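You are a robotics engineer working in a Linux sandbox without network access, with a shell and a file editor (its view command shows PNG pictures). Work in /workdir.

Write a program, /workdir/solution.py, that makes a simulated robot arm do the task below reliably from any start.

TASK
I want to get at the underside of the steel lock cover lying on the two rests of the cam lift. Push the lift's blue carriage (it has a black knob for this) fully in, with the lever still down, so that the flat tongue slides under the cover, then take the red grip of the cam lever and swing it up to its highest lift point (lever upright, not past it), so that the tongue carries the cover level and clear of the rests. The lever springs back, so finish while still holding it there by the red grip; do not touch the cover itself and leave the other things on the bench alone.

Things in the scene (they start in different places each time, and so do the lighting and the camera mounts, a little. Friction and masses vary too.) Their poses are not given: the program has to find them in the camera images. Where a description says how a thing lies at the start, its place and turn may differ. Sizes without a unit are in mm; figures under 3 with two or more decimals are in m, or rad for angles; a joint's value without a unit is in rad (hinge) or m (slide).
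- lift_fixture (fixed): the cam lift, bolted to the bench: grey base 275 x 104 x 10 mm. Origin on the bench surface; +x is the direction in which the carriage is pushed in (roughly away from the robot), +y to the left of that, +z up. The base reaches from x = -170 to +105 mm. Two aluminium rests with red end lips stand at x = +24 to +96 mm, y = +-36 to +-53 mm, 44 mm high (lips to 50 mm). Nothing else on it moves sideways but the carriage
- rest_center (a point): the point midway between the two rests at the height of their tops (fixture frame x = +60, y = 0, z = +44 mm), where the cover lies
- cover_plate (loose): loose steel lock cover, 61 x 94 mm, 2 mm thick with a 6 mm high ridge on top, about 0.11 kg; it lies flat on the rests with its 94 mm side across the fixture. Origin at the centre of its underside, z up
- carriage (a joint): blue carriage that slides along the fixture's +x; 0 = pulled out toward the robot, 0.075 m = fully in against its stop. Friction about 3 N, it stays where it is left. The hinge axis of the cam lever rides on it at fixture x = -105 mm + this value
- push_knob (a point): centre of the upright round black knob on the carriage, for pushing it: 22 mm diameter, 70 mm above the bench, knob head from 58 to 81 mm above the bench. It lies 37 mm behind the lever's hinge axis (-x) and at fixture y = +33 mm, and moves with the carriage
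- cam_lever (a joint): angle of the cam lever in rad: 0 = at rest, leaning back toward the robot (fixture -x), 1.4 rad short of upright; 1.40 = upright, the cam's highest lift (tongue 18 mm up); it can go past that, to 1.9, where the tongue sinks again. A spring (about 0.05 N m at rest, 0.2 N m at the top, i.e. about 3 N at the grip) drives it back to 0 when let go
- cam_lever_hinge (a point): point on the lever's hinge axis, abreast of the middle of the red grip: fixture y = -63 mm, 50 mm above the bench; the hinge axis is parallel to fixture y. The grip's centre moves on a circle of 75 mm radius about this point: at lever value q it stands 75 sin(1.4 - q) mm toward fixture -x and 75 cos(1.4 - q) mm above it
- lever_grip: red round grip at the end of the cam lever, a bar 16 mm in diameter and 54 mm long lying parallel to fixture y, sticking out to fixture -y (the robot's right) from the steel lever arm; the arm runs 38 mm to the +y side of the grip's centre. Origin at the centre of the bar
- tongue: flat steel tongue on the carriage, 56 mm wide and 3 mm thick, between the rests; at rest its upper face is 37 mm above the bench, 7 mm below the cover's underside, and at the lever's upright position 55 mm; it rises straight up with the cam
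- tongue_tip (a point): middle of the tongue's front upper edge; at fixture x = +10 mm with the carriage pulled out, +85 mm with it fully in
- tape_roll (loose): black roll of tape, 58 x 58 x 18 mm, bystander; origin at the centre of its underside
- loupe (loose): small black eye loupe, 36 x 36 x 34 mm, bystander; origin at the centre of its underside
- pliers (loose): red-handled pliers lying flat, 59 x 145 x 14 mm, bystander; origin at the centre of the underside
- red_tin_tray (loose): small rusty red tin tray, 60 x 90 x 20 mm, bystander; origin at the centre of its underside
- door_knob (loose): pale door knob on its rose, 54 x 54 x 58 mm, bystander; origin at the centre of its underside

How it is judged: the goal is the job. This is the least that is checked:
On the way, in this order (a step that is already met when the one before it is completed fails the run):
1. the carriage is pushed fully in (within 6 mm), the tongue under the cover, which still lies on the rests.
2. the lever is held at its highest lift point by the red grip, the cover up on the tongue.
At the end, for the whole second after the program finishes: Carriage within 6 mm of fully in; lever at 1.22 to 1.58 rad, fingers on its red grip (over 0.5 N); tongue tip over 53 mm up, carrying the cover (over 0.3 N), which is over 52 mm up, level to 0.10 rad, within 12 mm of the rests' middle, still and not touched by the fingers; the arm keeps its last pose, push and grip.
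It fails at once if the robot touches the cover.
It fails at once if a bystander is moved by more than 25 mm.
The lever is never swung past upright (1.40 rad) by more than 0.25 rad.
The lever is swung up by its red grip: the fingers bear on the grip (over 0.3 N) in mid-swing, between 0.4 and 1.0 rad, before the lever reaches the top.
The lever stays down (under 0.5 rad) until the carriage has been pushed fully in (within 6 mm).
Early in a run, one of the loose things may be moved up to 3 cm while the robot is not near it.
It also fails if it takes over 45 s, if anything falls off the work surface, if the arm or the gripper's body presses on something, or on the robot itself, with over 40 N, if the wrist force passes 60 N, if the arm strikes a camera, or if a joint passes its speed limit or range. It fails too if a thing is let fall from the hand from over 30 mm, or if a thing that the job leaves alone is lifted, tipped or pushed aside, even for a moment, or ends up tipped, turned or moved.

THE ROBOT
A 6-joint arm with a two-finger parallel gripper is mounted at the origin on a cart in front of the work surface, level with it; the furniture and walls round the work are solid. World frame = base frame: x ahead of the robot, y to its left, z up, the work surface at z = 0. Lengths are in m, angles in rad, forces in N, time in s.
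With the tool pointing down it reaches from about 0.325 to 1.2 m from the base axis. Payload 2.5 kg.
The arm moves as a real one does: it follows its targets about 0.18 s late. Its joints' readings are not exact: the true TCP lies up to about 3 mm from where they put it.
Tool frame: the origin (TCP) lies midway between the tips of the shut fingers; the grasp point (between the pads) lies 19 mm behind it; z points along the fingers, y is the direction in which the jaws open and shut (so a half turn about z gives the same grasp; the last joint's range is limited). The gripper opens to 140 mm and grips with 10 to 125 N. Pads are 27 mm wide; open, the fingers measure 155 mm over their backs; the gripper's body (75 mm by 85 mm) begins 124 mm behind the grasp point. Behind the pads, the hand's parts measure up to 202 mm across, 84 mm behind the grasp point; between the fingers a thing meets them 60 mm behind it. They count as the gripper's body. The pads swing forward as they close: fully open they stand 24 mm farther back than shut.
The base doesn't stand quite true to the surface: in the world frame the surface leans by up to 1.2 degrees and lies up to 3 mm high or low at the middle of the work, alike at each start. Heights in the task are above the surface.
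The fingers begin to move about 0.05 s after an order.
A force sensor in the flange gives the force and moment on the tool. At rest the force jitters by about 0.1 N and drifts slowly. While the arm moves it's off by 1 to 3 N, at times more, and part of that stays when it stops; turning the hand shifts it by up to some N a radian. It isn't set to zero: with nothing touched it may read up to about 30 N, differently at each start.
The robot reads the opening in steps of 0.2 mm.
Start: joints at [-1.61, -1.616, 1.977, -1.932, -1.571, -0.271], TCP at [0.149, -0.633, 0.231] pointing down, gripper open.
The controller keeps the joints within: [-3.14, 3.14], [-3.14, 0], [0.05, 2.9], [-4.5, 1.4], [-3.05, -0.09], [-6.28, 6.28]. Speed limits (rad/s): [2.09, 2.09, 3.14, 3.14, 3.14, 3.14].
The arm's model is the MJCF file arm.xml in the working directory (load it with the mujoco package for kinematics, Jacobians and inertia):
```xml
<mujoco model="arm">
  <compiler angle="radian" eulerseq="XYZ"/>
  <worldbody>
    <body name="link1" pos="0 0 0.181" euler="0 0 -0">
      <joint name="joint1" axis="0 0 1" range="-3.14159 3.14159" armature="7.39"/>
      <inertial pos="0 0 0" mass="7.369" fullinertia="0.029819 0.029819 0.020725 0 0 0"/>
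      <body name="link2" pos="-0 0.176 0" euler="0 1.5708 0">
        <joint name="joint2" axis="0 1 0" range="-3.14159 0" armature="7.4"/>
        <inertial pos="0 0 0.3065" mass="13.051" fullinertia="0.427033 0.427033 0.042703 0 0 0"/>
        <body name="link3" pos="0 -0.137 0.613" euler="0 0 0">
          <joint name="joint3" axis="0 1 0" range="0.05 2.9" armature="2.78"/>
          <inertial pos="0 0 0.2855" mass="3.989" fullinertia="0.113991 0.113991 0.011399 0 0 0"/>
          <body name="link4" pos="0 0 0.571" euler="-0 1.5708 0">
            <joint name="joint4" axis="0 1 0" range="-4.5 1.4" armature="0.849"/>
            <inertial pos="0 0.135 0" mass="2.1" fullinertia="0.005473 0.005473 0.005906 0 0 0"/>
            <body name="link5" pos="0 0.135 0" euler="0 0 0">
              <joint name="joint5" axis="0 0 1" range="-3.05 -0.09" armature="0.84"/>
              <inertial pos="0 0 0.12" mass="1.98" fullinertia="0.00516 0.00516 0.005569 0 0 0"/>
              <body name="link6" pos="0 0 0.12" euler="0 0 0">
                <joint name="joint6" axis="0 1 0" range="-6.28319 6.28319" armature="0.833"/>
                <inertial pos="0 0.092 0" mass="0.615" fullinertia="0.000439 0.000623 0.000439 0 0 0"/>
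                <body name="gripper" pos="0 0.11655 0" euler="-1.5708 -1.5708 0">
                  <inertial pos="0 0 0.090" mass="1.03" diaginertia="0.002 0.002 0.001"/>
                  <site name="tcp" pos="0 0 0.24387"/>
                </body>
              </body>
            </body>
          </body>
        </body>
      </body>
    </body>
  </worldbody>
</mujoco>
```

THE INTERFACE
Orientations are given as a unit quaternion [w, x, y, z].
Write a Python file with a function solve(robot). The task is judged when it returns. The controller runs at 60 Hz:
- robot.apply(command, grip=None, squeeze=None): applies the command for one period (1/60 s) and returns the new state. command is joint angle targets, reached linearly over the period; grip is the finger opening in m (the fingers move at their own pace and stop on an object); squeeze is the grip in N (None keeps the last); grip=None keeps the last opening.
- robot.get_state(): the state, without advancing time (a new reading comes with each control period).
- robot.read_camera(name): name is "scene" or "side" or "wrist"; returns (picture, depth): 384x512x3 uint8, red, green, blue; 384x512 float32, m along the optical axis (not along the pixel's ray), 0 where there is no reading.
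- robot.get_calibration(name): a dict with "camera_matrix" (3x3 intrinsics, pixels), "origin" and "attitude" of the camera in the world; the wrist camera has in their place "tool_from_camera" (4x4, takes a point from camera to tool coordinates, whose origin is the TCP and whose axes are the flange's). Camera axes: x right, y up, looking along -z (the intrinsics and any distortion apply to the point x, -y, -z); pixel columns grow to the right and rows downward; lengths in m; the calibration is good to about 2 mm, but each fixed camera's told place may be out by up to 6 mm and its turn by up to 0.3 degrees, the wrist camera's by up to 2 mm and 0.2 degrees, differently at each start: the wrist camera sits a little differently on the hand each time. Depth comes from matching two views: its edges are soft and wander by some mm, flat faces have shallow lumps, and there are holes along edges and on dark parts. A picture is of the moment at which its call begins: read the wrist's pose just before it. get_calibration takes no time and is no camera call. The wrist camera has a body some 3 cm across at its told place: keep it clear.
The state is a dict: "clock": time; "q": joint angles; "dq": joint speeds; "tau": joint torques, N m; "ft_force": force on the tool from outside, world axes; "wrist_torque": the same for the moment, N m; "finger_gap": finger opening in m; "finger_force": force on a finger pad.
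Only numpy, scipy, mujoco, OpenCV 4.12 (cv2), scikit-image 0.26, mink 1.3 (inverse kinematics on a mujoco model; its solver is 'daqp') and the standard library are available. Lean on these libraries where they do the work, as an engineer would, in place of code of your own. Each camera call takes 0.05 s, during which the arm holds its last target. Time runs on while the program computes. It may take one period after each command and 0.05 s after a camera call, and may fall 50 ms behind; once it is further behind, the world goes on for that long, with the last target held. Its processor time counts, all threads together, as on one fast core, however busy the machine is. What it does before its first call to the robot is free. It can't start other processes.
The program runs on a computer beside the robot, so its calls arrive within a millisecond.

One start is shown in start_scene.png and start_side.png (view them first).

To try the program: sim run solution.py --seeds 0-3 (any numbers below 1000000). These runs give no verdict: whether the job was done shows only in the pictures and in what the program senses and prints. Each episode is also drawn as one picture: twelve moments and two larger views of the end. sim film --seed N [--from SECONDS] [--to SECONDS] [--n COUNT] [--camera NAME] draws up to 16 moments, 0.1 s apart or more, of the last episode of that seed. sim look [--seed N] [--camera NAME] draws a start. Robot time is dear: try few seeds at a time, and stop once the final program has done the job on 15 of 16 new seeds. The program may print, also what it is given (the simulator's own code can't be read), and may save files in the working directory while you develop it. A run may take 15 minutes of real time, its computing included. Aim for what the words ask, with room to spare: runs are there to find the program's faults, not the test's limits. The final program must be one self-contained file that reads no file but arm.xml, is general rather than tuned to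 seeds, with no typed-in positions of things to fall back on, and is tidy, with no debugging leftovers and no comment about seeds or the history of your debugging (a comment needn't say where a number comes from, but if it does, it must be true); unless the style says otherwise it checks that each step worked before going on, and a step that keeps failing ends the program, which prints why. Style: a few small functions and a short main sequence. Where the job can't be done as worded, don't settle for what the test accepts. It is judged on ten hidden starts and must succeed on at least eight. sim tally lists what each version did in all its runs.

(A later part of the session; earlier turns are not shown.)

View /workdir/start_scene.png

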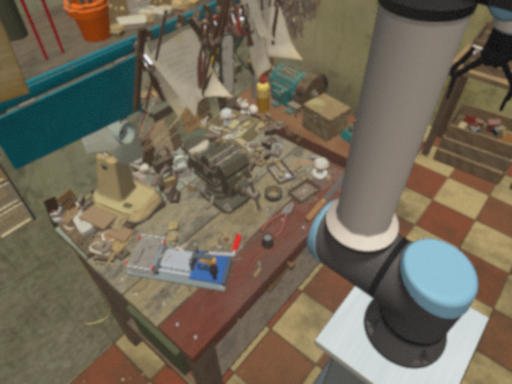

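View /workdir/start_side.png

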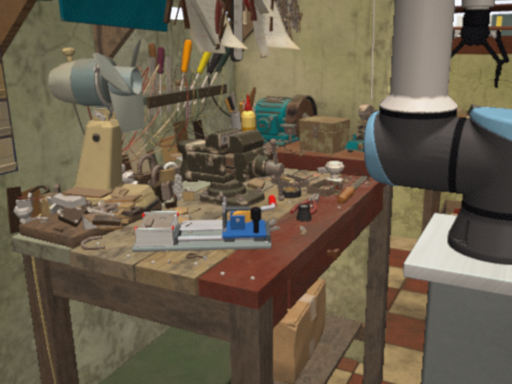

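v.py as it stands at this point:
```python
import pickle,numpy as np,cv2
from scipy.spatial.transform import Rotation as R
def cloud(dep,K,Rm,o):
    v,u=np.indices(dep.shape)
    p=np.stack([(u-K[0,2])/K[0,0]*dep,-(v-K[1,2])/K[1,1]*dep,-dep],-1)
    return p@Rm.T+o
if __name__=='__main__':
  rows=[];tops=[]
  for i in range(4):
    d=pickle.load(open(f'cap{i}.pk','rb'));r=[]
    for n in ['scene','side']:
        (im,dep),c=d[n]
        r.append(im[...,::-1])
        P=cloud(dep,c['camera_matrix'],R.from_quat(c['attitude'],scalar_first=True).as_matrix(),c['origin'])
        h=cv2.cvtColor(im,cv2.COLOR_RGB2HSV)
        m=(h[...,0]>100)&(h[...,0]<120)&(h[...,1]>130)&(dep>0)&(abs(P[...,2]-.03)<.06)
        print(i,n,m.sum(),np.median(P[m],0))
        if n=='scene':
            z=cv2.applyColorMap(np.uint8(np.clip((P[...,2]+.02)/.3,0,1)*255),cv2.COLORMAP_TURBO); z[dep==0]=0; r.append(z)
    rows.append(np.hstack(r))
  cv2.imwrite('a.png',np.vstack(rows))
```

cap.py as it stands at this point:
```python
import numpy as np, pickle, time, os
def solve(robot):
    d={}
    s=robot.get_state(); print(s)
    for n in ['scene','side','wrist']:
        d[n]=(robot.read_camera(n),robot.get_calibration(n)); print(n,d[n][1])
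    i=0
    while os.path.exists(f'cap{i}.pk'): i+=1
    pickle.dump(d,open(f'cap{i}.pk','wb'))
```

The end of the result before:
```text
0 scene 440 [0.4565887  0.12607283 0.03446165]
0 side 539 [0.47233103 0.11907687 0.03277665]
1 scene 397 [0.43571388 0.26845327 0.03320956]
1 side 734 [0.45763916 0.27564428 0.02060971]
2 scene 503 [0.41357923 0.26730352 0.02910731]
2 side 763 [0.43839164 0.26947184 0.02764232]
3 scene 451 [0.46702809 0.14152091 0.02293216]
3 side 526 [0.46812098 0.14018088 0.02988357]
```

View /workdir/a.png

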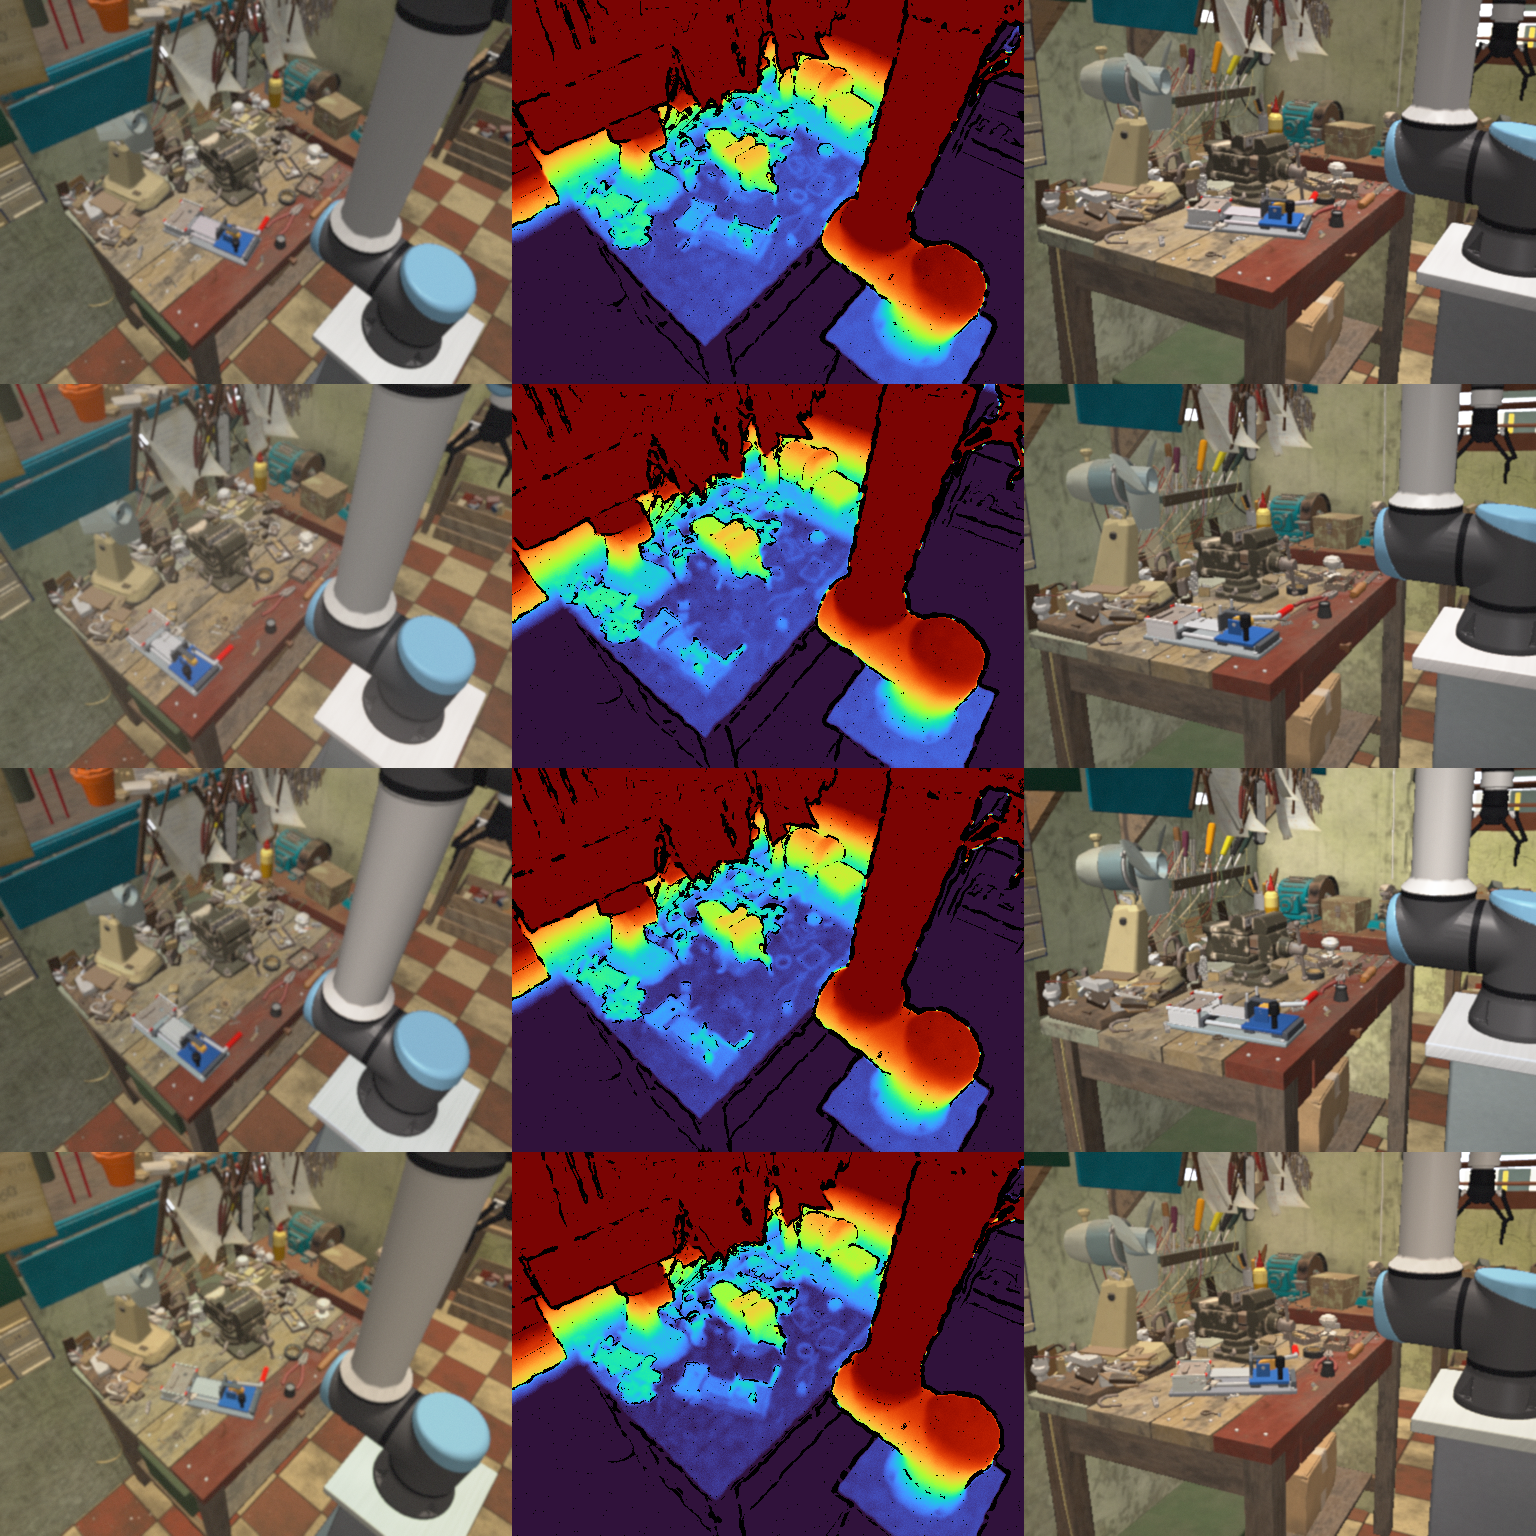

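```bash
cd /workdir; cat > cap2.py <<'E'
import numpy as np, pickle, os, mujoco, cv2
from scipy.spatial.transform import Rotation as Rot
M=mujoco.MjModel.from_xml_path('arm.xml'); D=mujoco.MjData(M)
def fk(q):
    D.qpos[:]=q; mujoco.mj_kinematics(M,D); mujoco.mj_comPos(M,D)
    return D.site_xpos[0].copy(), D.site_xmat[0].reshape(3,3).copy()
def ik(p,R,q):
    q=q.copy(); J=np.zeros((6,6))
    for _ in range(100):
        a,B=fk(q); e=np.r_[p-a,Rot.from_matrix(R@B.T).as_rotvec()]
        if abs(e).max()<1e-6:break
        mujoco.mj_jacSite(M,D,J[:3],J[3:],0); dq=np.linalg.solve(J,e); q+=dq*min(1,.2/abs(dq).max())
    return q
def cloud(dep,K,Rm,o):
    v,u=np.indices(dep.shape)
    p=np.stack([(u-K[0,2])/K[0,0]*dep,-(v-K[1,2])/K[1,1]*dep,-dep],-1)
    return p@Rm.T+o
def mv(robot,a,b,T,g=None):
    for t in np.linspace(0,1,int(T*60)):
        robot.apply(a+(b-a)*(10*t**3-15*t**4+6*t**5),grip=g)
    for _ in range(30): robot.apply(b)
def solve(robot):
    q=robot.get_state()['q']; print(fk(q))
    im,dep=robot.read_camera('scene'); c=robot.get_calibration('scene')
    P=cloud(dep,c['camera_matrix'],Rot.from_quat(c['attitude'],scalar_first=True).as_matrix(),c['origin'])
    h=cv2.cvtColor(im,cv2.COLOR_RGB2HSV)
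    m=(h[...,0]>100)&(h[...,0]<120)&(h[...,1]>130)&(dep>0)&(abs(P[...,2]-.03)<.06)
    b=np.median(P[m],0)
    R=np.array([[0,-1,0],[-1,0,0],[0,0,-1.]])
    if R[:,0]@(Rot.from_euler('z',1.61).as_matrix()@fk(q)[1][:,0])<0: R=R@np.diag([-1,-1,1])
    p0,R0=fk(q); q1=ik(p0+[0,0,.1],R0,q); mv(robot,q,q1,.8); q=q1
    out=[]
    g=q.copy(); g[0]=0
    for k,(z,T) in enumerate([(.25,2.5),(.14,1.2)]):
        g=ik(np.r_[b[0]+.06,b[1],z],R,g); mv(robot,q,g,T); q=g; print(q,R)
        s=robot.get_state(); out.append((fk(s['q']),robot.read_camera('wrist'),robot.get_calibration('wrist')))
    mv(robot,q,q,.7,0.0); s=robot.get_state(); print(s); out.append((fk(s['q']),robot.read_camera('wrist'),robot.get_calibration('wrist')))
    i=0
    while os.path.exists(f'w{i}.pk'): i+=1
    pickle.dump(out,open(f'w{i}.pk','wb'))
E
sim run cap2.py --seeds 0-1 --film; ls pics
python -c "
import pickle,cv2,numpy as np
rows=[]
for i in range(2):
    o=pickle.load(open(f'w{i}.pk','rb')); rows.append(np.hstack([x[1][0][...,::-1] for x in o]))
cv2.imwrite('a.png',np.vstack(rows))"
```

View /workdir/a.png

```text
seed 0: stopped at 3.02 s: the arm or the gripper's body pressed on something with over 40 N (gripper body on hung_mirror_c0) (3.02 s)
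  peaks (forces smoothed over 0.04 s; joint_speed as a share of its limit): {'wrist_N': 104.08, 'joint_speed': 0.64}
  printed:
    (array([ 0.14931237, -0.63262077,  0.23119857]), array([[ 2.29743202e-01, -9.73251284e-01, -6.40087393e-06],
           [-9.73251283e-01, -2.29743203e-01,  1.82558844e-05],
           [-1.92381202e-05,  2.03549342e-06, -1.00000000e+00]]))
seed 1: stopped at 3.15 s: the arm or the gripper's body pressed on something with over 40 N (gripper body on hung_mirror_c0) (3.15 s)
  peaks (forces smoothed over 0.04 s; joint_speed as a share of its limit): {'wrist_N': 66.0, 'joint_speed': 0.55}
  printed:
    (array([ 0.1493196 , -0.63263174,  0.23120339]), array([[ 2.29726358e-01, -9.73255260e-01, -4.03896397e-06],
           [-9.73255260e-01, -2.29726358e-01,  2.64870529e-06],
           [-3.50572284e-06,  3.32246551e-06, -1.00000000e+00]]))
seed 0 drawn, picture: /workdir/pics/film_6_0.png
seed 1 drawn, picture: /workdir/pics/film_6_1.png
2 run
film_6_0.png
film_6_1.png
Traceback (most recent call last):
  File "<string>", line 5, in <module>
    o=pickle.load(open(f'w{i}.pk','rb')); rows.append(np.hstack([x[1][0][...,::-1] for x in o]))
                  ~~~~^^^^^^^^^^^^^^^^^
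FileNotFoundError: [Errno 2] No such file or directory: 'w0.pk'
```

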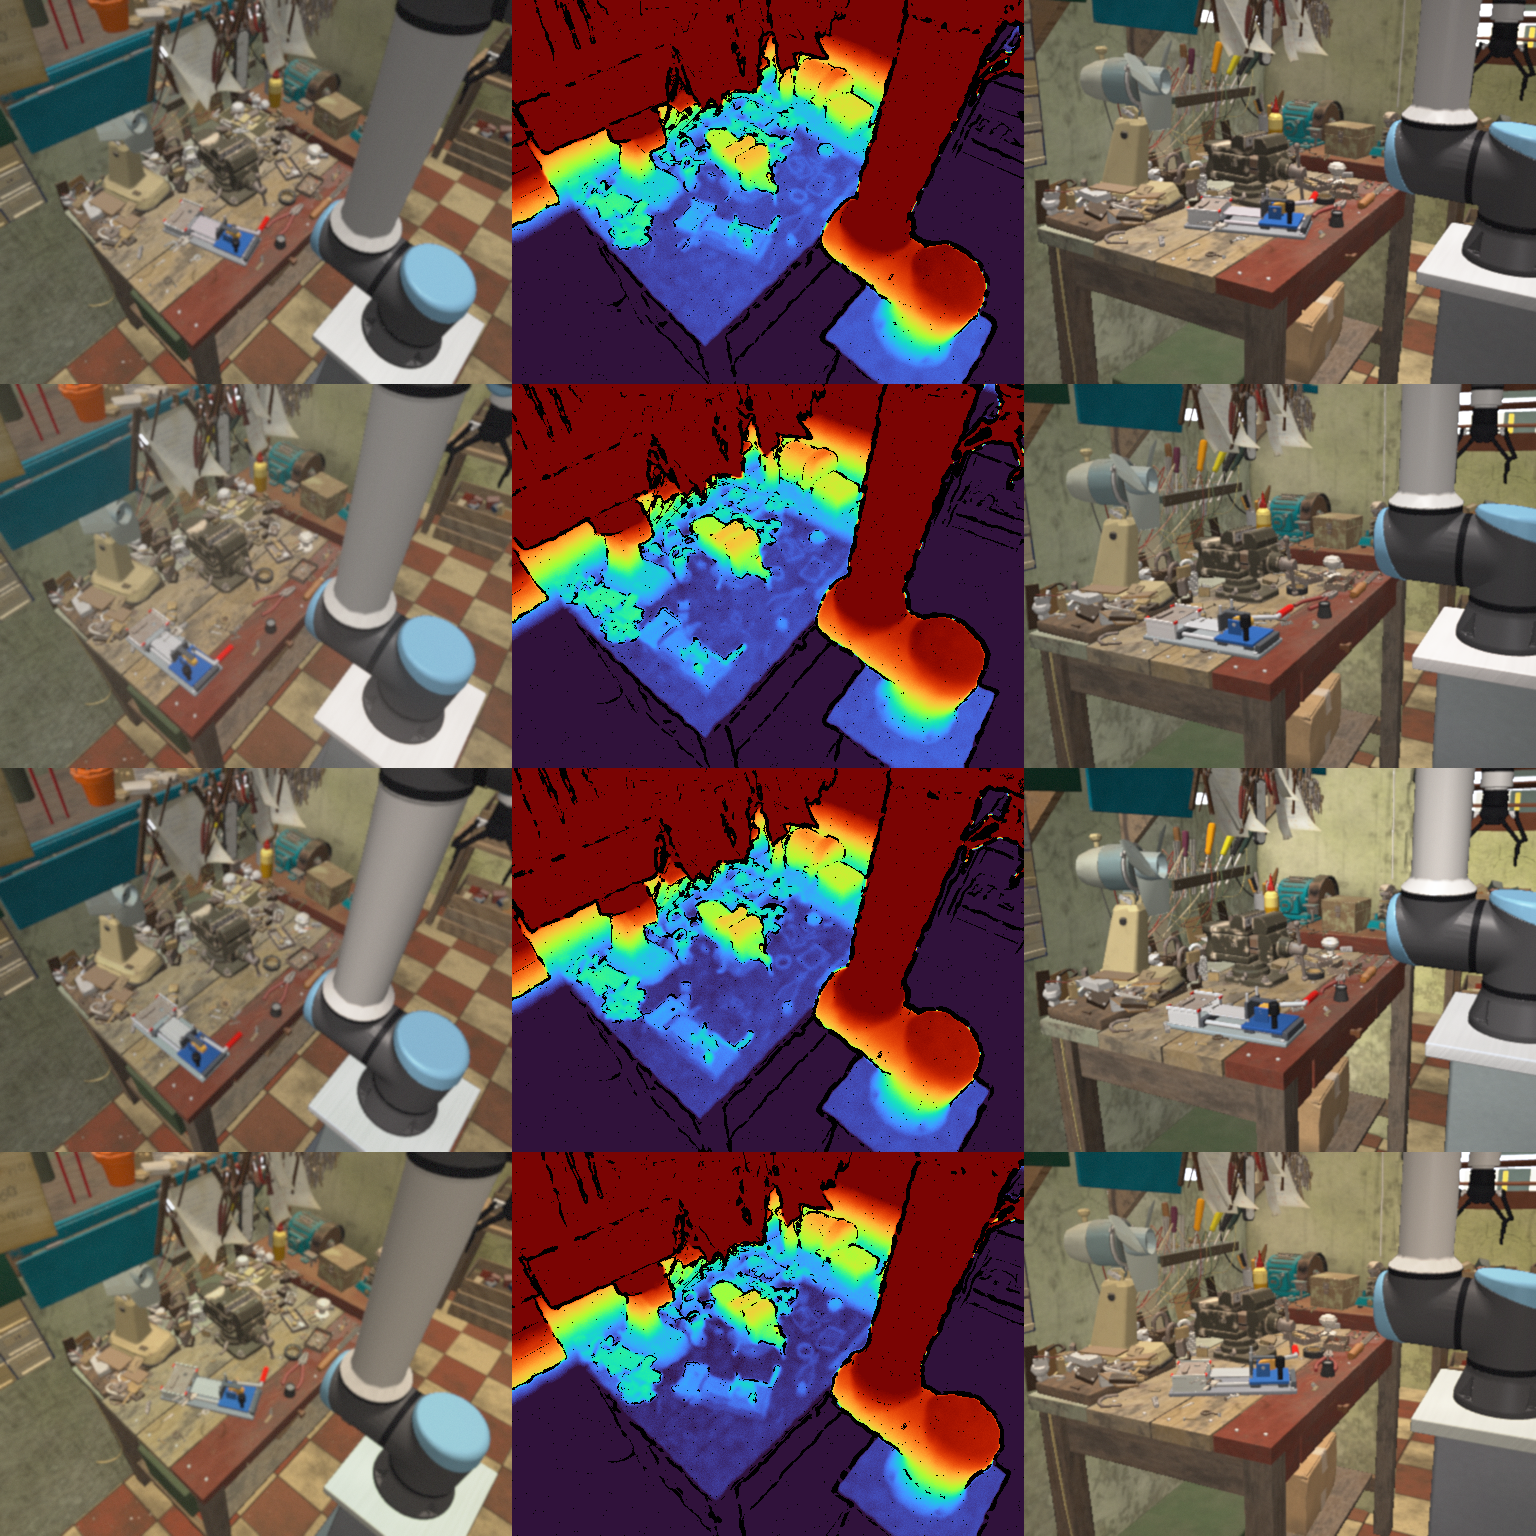

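View /workdir/pics/film_6_0.png

```bash
cd /workdir; cat > map.py <<'E'
from v import *
H=np.full((900,900),-1.);C=np.zeros((900,900,3),np.uint8)
for i in range(4):
  d=pickle.load(open(f'cap{i}.pk','rb'))
  for n in ['scene','side']:
    (im,dep),c=d[n]
    P=cloud(dep,c['camera_matrix'],R.from_quat(c['attitude'],scalar_first=True).as_matrix(),c['origin'])[dep>0];col=im[dep>0]
    o=np.argsort(P[:,2]);P=P[o];col=col[o]
    r=((1.5-P[:,0])*450).astype(int);cc=((1-P[:,1])*450).astype(int)
    k=(r>=0)&(r<900)&(cc>=0)&(cc<900)&(P[:,2]>-.05)
    r,cc,P,col=r[k],cc[k],P[k],col[k];k=P[:,2]>H[r,cc]
    H[r[k],cc[k]]=P[k,2];C[r[k],cc[k]]=col[k,::-1]
z=cv2.applyColorMap(np.uint8(np.clip(H/.9,0,1)*255),cv2.COLORMAP_TURBO);z[H==-1]=0
for a in np.arange(-1,1.6,.25):
  for I in (z,C):
    cv2.line(I,(0,int((1.5-a)*450)),(900,int((1.5-a)*450)),(90,90,90));cv2.line(I,(int((1-a)*450),0),(int((1-a)*450),900),(90,90,90))
    cv2.putText(I,f'{a}',(0,int((1.5-a)*450)),0,.5,(255,255,255));cv2.putText(I,f'{a}',(int((1-a)*450),890),0,.5,(255,255,255))
cv2.imwrite('a.png',np.hstack([z,C]))
E
python map.py
```

View /workdir/a.png

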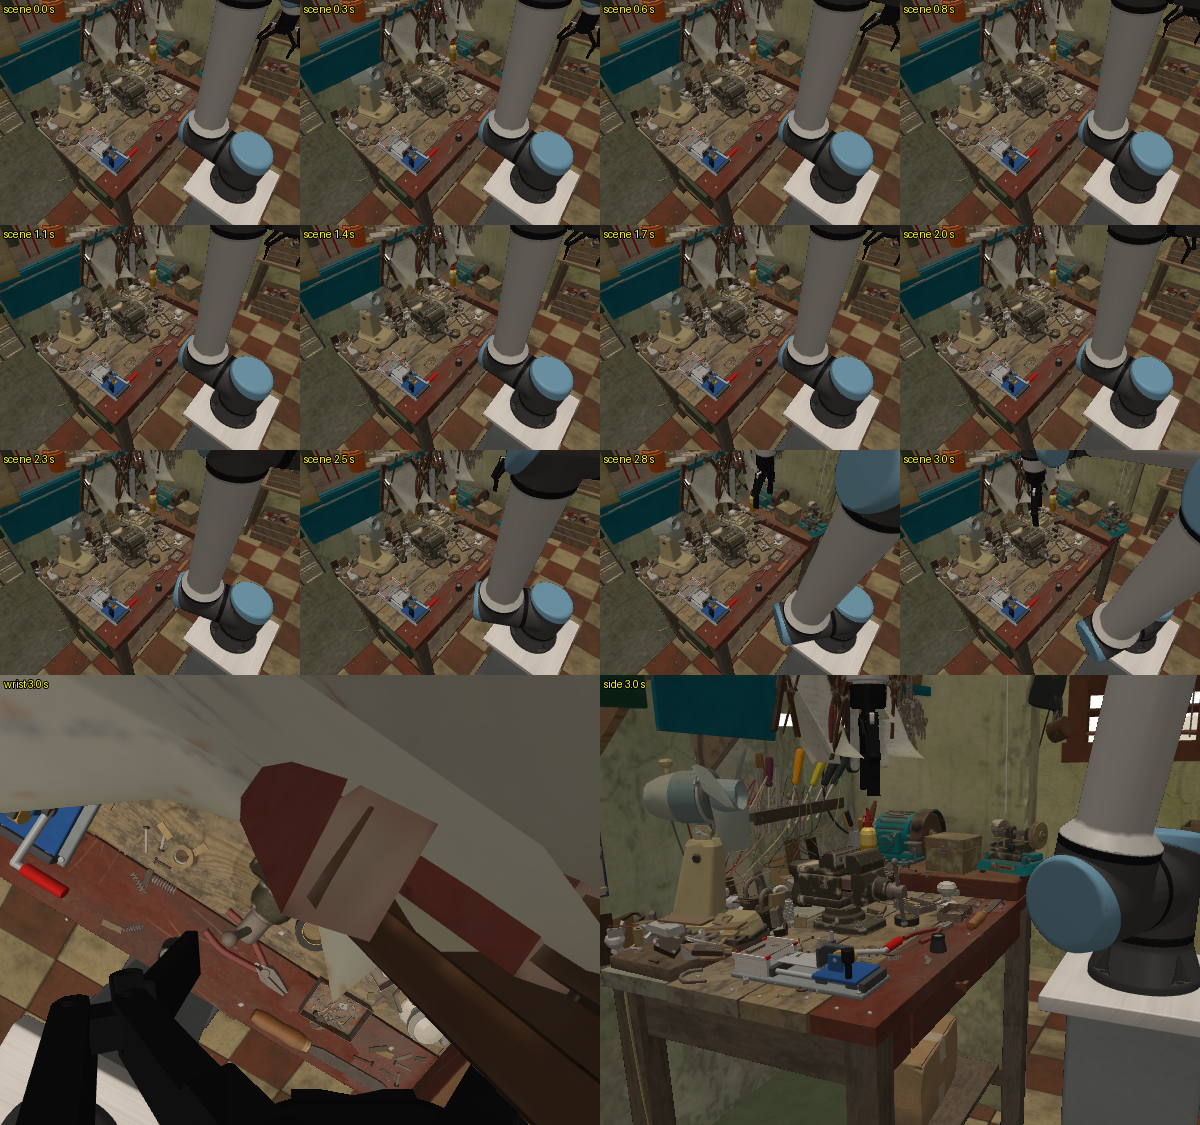

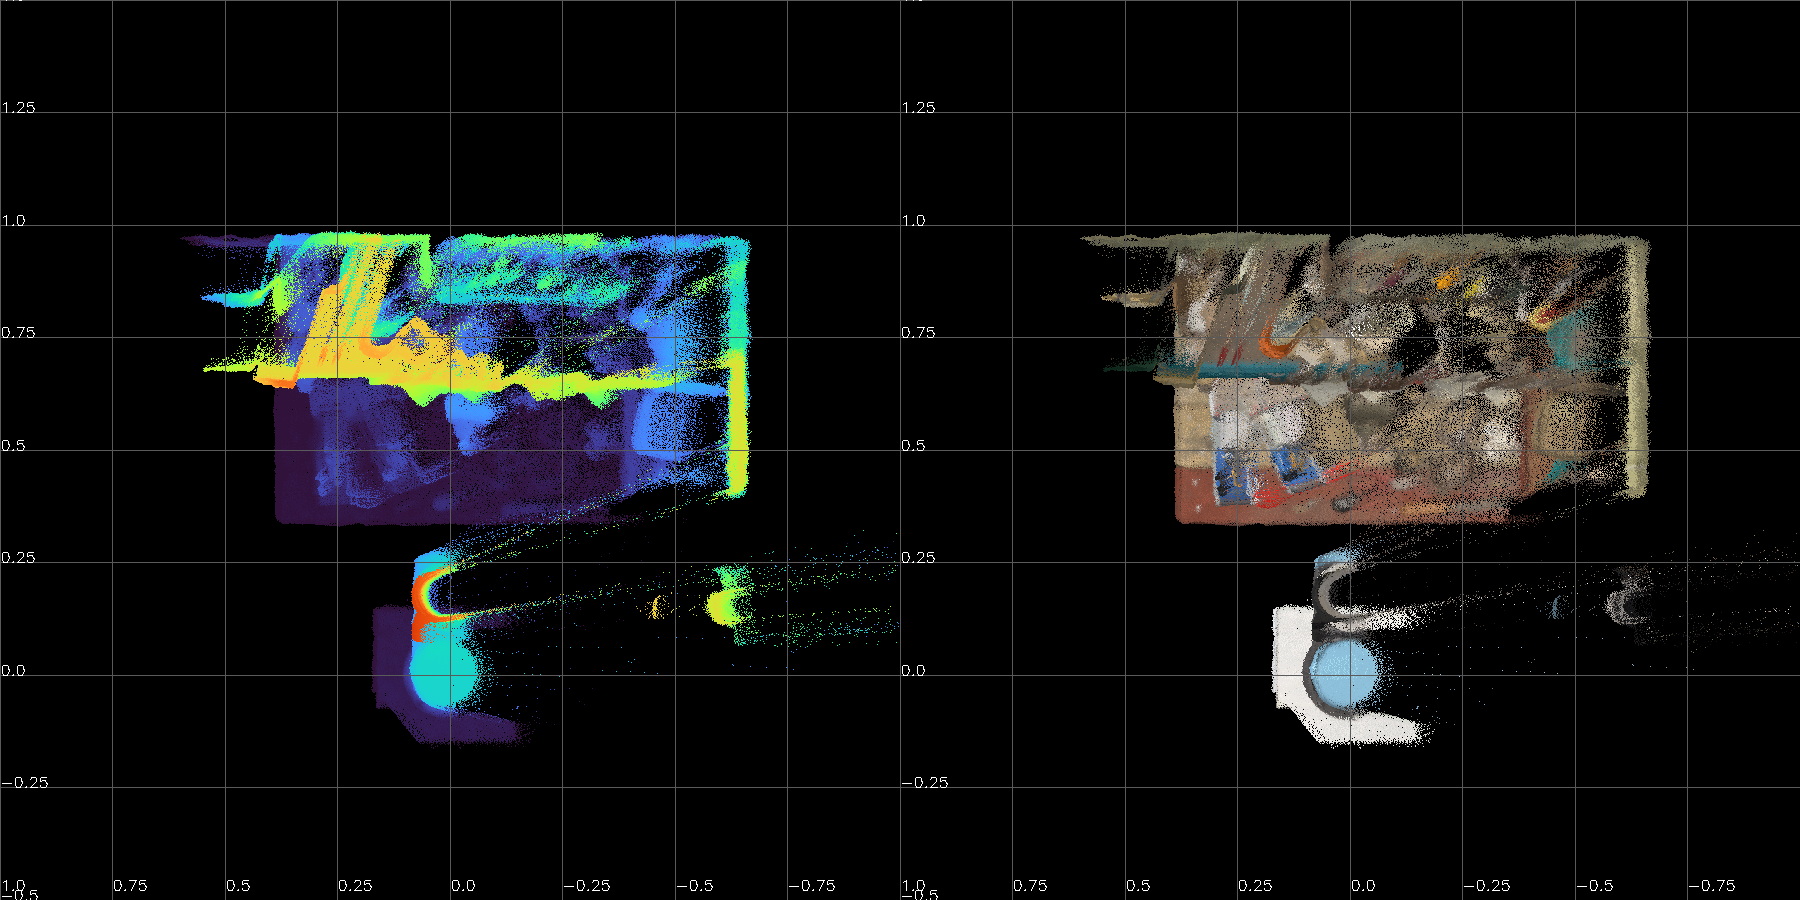

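```bash
cd /workdir; sed -i 's/; print(s)//; s/; print(n,d\[n\]\[1\])//' cap.py; sim run cap.py --seeds 4-15 >/dev/null; cat > map2.py <<'E'
from v import *
Ps=[];tiles=[]
for i in range(16):
  d=pickle.load(open(f'cap{i}.pk','rb'))
  for n in ['scene','side']:
    (im,dep),c=d[n]
    P=cloud(dep,c['camera_matrix'],R.from_quat(c['attitude'],scalar_first=True).as_matrix(),c['origin']);Ps.append(P[dep>0])
    if n=='scene':
      h=cv2.cvtColor(im,cv2.COLOR_RGB2HSV)
      m=(h[...,0]>100)&(h[...,0]<120)&(h[...,1]>130)&(dep>0)&(abs(P[...,2]-.03)<.06)
      r=((h[...,0]<6)|(h[...,0]>174))&(h[...,1]>180)&(h[...,2]>130)&(dep>0)&(abs(P[...,2]-.05)<.05)&(np.linalg.norm(P-np.median(P[m],0),axis=-1)<.15)
      print(i,m.sum(),np.median(P[m],0).round(3),r.sum(),np.median(P[r],0).round(3))
      tiles.append(cv2.resize(im[170:330,110:330,::-1],None,fx=2,fy=2))
cv2.imwrite('a.png',np.vstack([np.hstack(tiles[i:i+4]) for i in range(0,16,4)]))
P=np.vstack(Ps);P=P[P[:,0]>.36]
ys=np.arange(-.5,.45,.05)
print('     ',' '.join(f'{y:5.2f}' for y in ys))
for z in np.arange(.7,.05,-.05):
  o=[]
  for y in ys:
    k=(abs(P[:,1]-y)<.025)&(abs(P[:,2]-z)<.025)
    o.append(np.sort(P[k,0])[15] if k.sum()>30 else np.nan)
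  print(f'{z:5.2f}',' '.join(f'{x:5.2f}' for x in o))
E
python map2.py
```

View /workdir/a.png

```text
0 440 [0.457 0.126 0.034] 57 [0.438 0.021 0.063]
1 397 [0.436 0.268 0.033] 79 [0.397 0.186 0.068]
2 503 [0.414 0.267 0.029] 108 [0.378 0.179 0.06 ]
3 451 [0.467 0.142 0.023] 58 [0.46  0.029 0.057]
4 483 [0.424 0.25  0.03 ] 100 [0.393 0.161 0.061]
5 578 [0.45  0.283 0.035] 88 [0.422 0.19  0.065]
6 404 [0.468 0.186 0.031] 66 [0.432 0.093 0.063]
7 384 [0.442 0.215 0.036] 67 [0.415 0.115 0.069]
8 501 [0.439 0.17  0.025] 40 [0.425 0.071 0.06 ]
9 386 [0.451 0.215 0.03 ] 54 [0.438 0.11  0.066]
10 310 [0.458 0.143 0.031] 55 [0.428 0.052 0.064]
11 429 [0.433 0.125 0.033] 50 [0.406 0.027 0.065]
12 499 [0.439 0.232 0.033] 78 [0.407 0.141 0.065]
13 446 [0.473 0.13  0.029] 64 [0.44  0.037 0.063]
14 297 [0.455 0.16  0.028] 44 [0.45  0.047 0.058]
15 528 [0.43  0.244 0.028] 90 [0.404 0.146 0.06 ]
      -0.50 -0.45 -0.40 -0.35 -0.30 -0.25 -0.20 -0.15 -0.10 -0.05 -0.00  0.05  0.10  0.15  0.20  0.25  0.30  0.35  0.40
 0.70   nan   nan   nan   nan   nan   nan   nan   nan   nan   nan   nan   nan   nan   nan   nan   nan   nan  0.64  0.64
 0.65   nan   nan   nan   nan   nan   nan   nan   nan   nan   nan   nan   nan   nan  0.71  0.71  0.70  0.70  0.64  0.64
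 0.60   nan   nan   nan   nan   nan   nan   nan  0.66  0.64  0.70  0.68  0.66  0.65  0.70  0.71  0.69  0.69  0.64  0.64
 0.55  0.68  0.66  0.67  0.66  0.64  0.65  0.64  0.64  0.63  0.64  0.64  0.65  0.65  0.64  0.66  0.66  0.66  0.64  0.64
 0.50  0.44  0.63  0.63  0.63  0.63  0.63  0.62  0.63  0.63  0.63  0.64  0.64  0.63  0.65  0.66  0.66  0.66  0.66  0.66
 0.45  0.64  0.63  0.63  0.62  0.62  0.61  0.61  0.64  0.63  0.63  0.63  0.61  0.61  0.65  0.65  0.66  0.66  0.66  0.66
 0.40  0.65  0.64  0.62  0.60  0.60  0.63  0.64  0.65  0.62  0.61  0.63  0.60  0.62  0.66  0.66  0.67  0.67  0.67  0.68
 0.35  0.37  0.64  0.62  0.59  0.61  0.63  0.63  0.65  0.62  0.61  0.64  0.63  0.75  0.74  0.74  0.73  0.76  0.79  0.79
 0.30  0.68  0.66  0.67  0.71  0.70  0.76  0.72  0.68  0.72  0.72  0.73  0.81  0.77  0.75  0.74  0.74  0.84  0.84  0.83
 0.25  0.45  0.78  0.80  0.73  0.80  0.78  0.76  0.78  0.80  0.79  0.82  0.81  0.76  0.76  0.76  0.83  0.90  0.90  0.83
 0.20  0.40  0.42  0.43  0.83  0.80  0.80  0.83  0.82  0.58  0.58  0.59  0.82  0.77  0.77  0.78  0.93  0.93  0.91  0.83
 0.15  0.41  0.41  0.41  0.40  0.72  0.68  0.65  0.60  0.56  0.51  0.51  0.85  0.81  0.80  0.80  0.95  0.94  0.90  0.83
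 0.10  0.43  0.41  0.41  0.65  0.64  0.61  0.60  0.58  0.52  0.49  0.50  0.73  0.45  0.42  0.42  0.41  0.41  0.63  0.90
```

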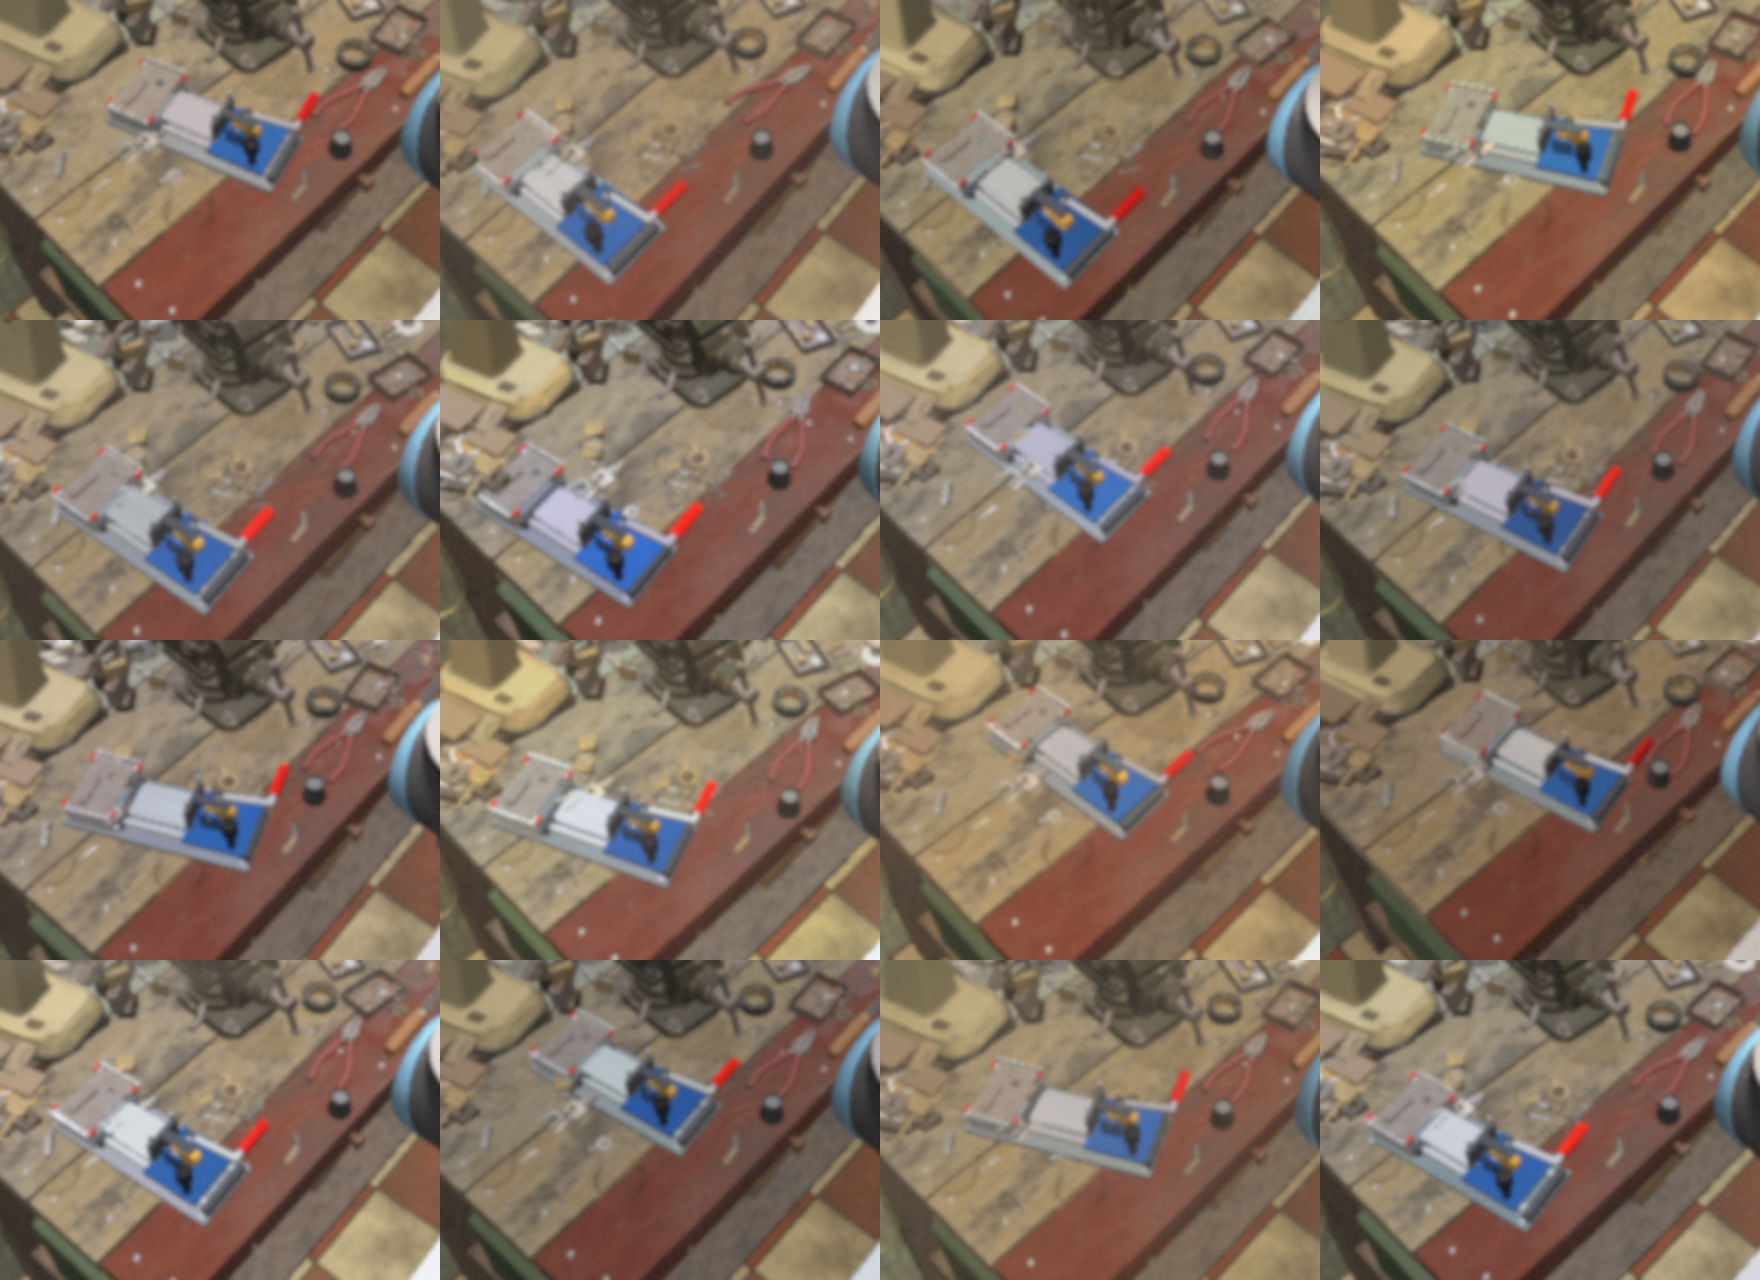

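```bash
cd /workdir; python - <<'E'
s=open('cap2.py').read()
a=s.index("    R=np.array([[0,-1,0]"); b=s.index("    i=0\n")
s=s[:a]+'''    def Rt(yaw,tilt): return Rot.from_euler('ZY',[yaw,-tilt]).as_matrix()@np.array([[0,1,0],[1,0,0],[0,0,-1.]])
    out=[]
    g=q.copy(); g[0]=0; g[5]+=1.57
    g=ik(np.r_[.44,b[1]-.03,.25],Rt(.25,0),g); print(g)
    w=g.copy(); w[0]=q[0]; mv(robot,q,w,1.6); q=w
    for k,(p,t,T,gr) in enumerate([([.44,b[1]-.03,.25],0,2,None),([b[0]+.04,b[1]-.03,.16],0,1,None),([b[0]+.04,b[1]-.03,.16],0,.7,0.),([b[0]+.08,b[1]-.03,.15],.45,1.2,0.04)]):
        g=ik(np.array(p),Rt(.25,t),g); mv(robot,q,g,T,gr); q=g; print(q)
        s=robot.get_state(); out.append((fk(s['q']),robot.read_camera('wrist'),robot.get_calibration('wrist'))); print(s['ft_force'],s['q']-q)
'''+s[b:]
open('cap2.py','w').write(s)
import cap2,numpy as np
from scipy.spatial.transform import Rotation as Rot
q=np.array([0, -1.616, 1.977, -1.932, -1.571, -0.271+1.57]);print(cap2.fk(q))
E
sim run cap2.py --seeds 2-3 --film; 
python -c "
import pickle,cv2,numpy as np
rows=[]
for i in range(2):
    o=pickle.load(open(f'w{i}.pk','rb')); rows.append(np.vstack([x[1][0][...,::-1] for x in o]))
cv2.imwrite('b.png',np.hstack(rows))"
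```

```text
(array([0.62656666, 0.17392635, 0.23129264]), array([[ 2.68465748e-01, -9.63289212e-01,  1.92788431e-04],
       [-9.63289199e-01, -2.68465785e-01, -2.04659334e-04],
       [ 2.48903225e-04, -1.30766992e-04, -9.99999960e-01]]))
seed 2: ran (10.55 s)
  peaks (forces smoothed over 0.04 s; joint_speed as a share of its limit): {'wrist_N': 2.16, 'joint_speed': 0.78}
  printed:
    (array([ 0.14932472, -0.63262226,  0.2311976 ]), array([[ 2.29731926e-01, -9.73253945e-01, -1.48255123e-05],
           [-9.73253945e-01, -2.29731926e-01,  1.97021866e-05],
           [-2.25811243e-05,  9.90276703e-06, -1.00000000e+00]]))
    [ 0.13911001 -1.90749892  2.17178699 -1.83508809 -1.57079673 -1.68168265]
    [ 0.13911001 -1.90749892  2.17178699 -1.83508809 -1.57079673 -1.68168265]
    [ -1.99518151  -2.41133065 -13.11992153] [-5.95701674e-05 -1.58495412e-05 -6.92780920e-06 -9.54936006e-06
      5.35359058e-06  2.94922394e-06]
    [ 0.13520161 -1.81704387  2.28015797 -2.03391413 -1.57079675 -1.68559105]
    [ -2.50035886  -2.02856976 -12.99849716] [ 1.10340348e-05 -2.19545810e-05 -1.00733350e-05  6.49080906e-05
     -4.39357611e-06 -7.47850491e-07]
    [ 0.13520161 -1.81704387  2.28015797 -2.03391413 -1.57079675 -1.68559105]
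    [ -2.99794784  -2.18381125 -12.93753787] [ 6.58560943e-06 -6.12088271e-06  8.07494556e-06  1.66701877e-05
      2.28435573e-06  8.22626157e-06]
    [ 0.07037654 -1.93661663  2.55368964 -2.63155243 -1.49300794 -1.73286254]
    [ -3.04010348  -2.12045172 -13.90791965] [ 8.74900814e-06  2.62597110e-05 -4.21097302e-05  1.00676855e-04
     -1.40949895e-05  2.73555339e-05]
seed 3: ran (10.55 s)
  peaks (forces smoothed over 0.04 s; joint_speed as a share of its limit): {'wrist_N': 1.52, 'joint_speed': 0.63}
  printed:
    (array([ 0.14932724, -0.63263038,  0.2312058 ]), array([[ 2.29735605e-01, -9.73253077e-01,  1.02283791e-05],
           [-9.73253077e-01, -2.29735604e-01,  5.11257270e-06],
           [-2.62600425e-06, -1.11293414e-05, -1.00000000e+00]]))
    [-0.18169936 -2.01202869  2.23249526 -1.79126691 -1.57079786 -2.00249201]
    [-0.18169936 -2.01202869  2.23249526 -1.79126691 -1.57079786 -2.00249201]
    [ 2.52894973 -2.00596733  0.38571349] [-4.05765547e-05  7.35666330e-06  4.13650830e-06 -7.63789507e-07
     -3.91247290e-06 -5.70987059e-06]
    [-0.16008105 -1.8296071   2.28895808 -2.03015128 -1.57079779 -1.9808737 ]
    [ 2.8236026  -1.74211897  0.48835312] [-1.18003020e-05 -3.32781274e-05 -3.09397625e-06  6.32656818e-05
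      9.06403209e-07  1.39714943e-06]
    [-0.16008105 -1.8296071   2.28895808 -2.03015128 -1.57079779 -1.9808737 ]
    [ 2.82756333 -1.41905869  0.40162908] [-3.36559407e-06 -1.04972105e-05 -1.06967111e-05 -8.95127020e-06
      1.17640528e-05 -6.30998069e-06]
    [-0.31599836 -1.97055885  2.55792702 -2.54531611 -1.33537542 -2.09043622]
    [ 2.67266811 -1.76295038 -0.96366396] [ 2.92651910e-05  1.75881570e-05 -4.01006310e-05  8.18040247e-05
     -3.50183600e-05  7.67621359e-06]
seed 2 drawn, picture: /workdir/pics/film_20_2.png
seed 3 drawn, picture: /workdir/pics/film_20_3.png
2 run
```

View /workdir/b.png

View /workdir/pics/film_20_3.png

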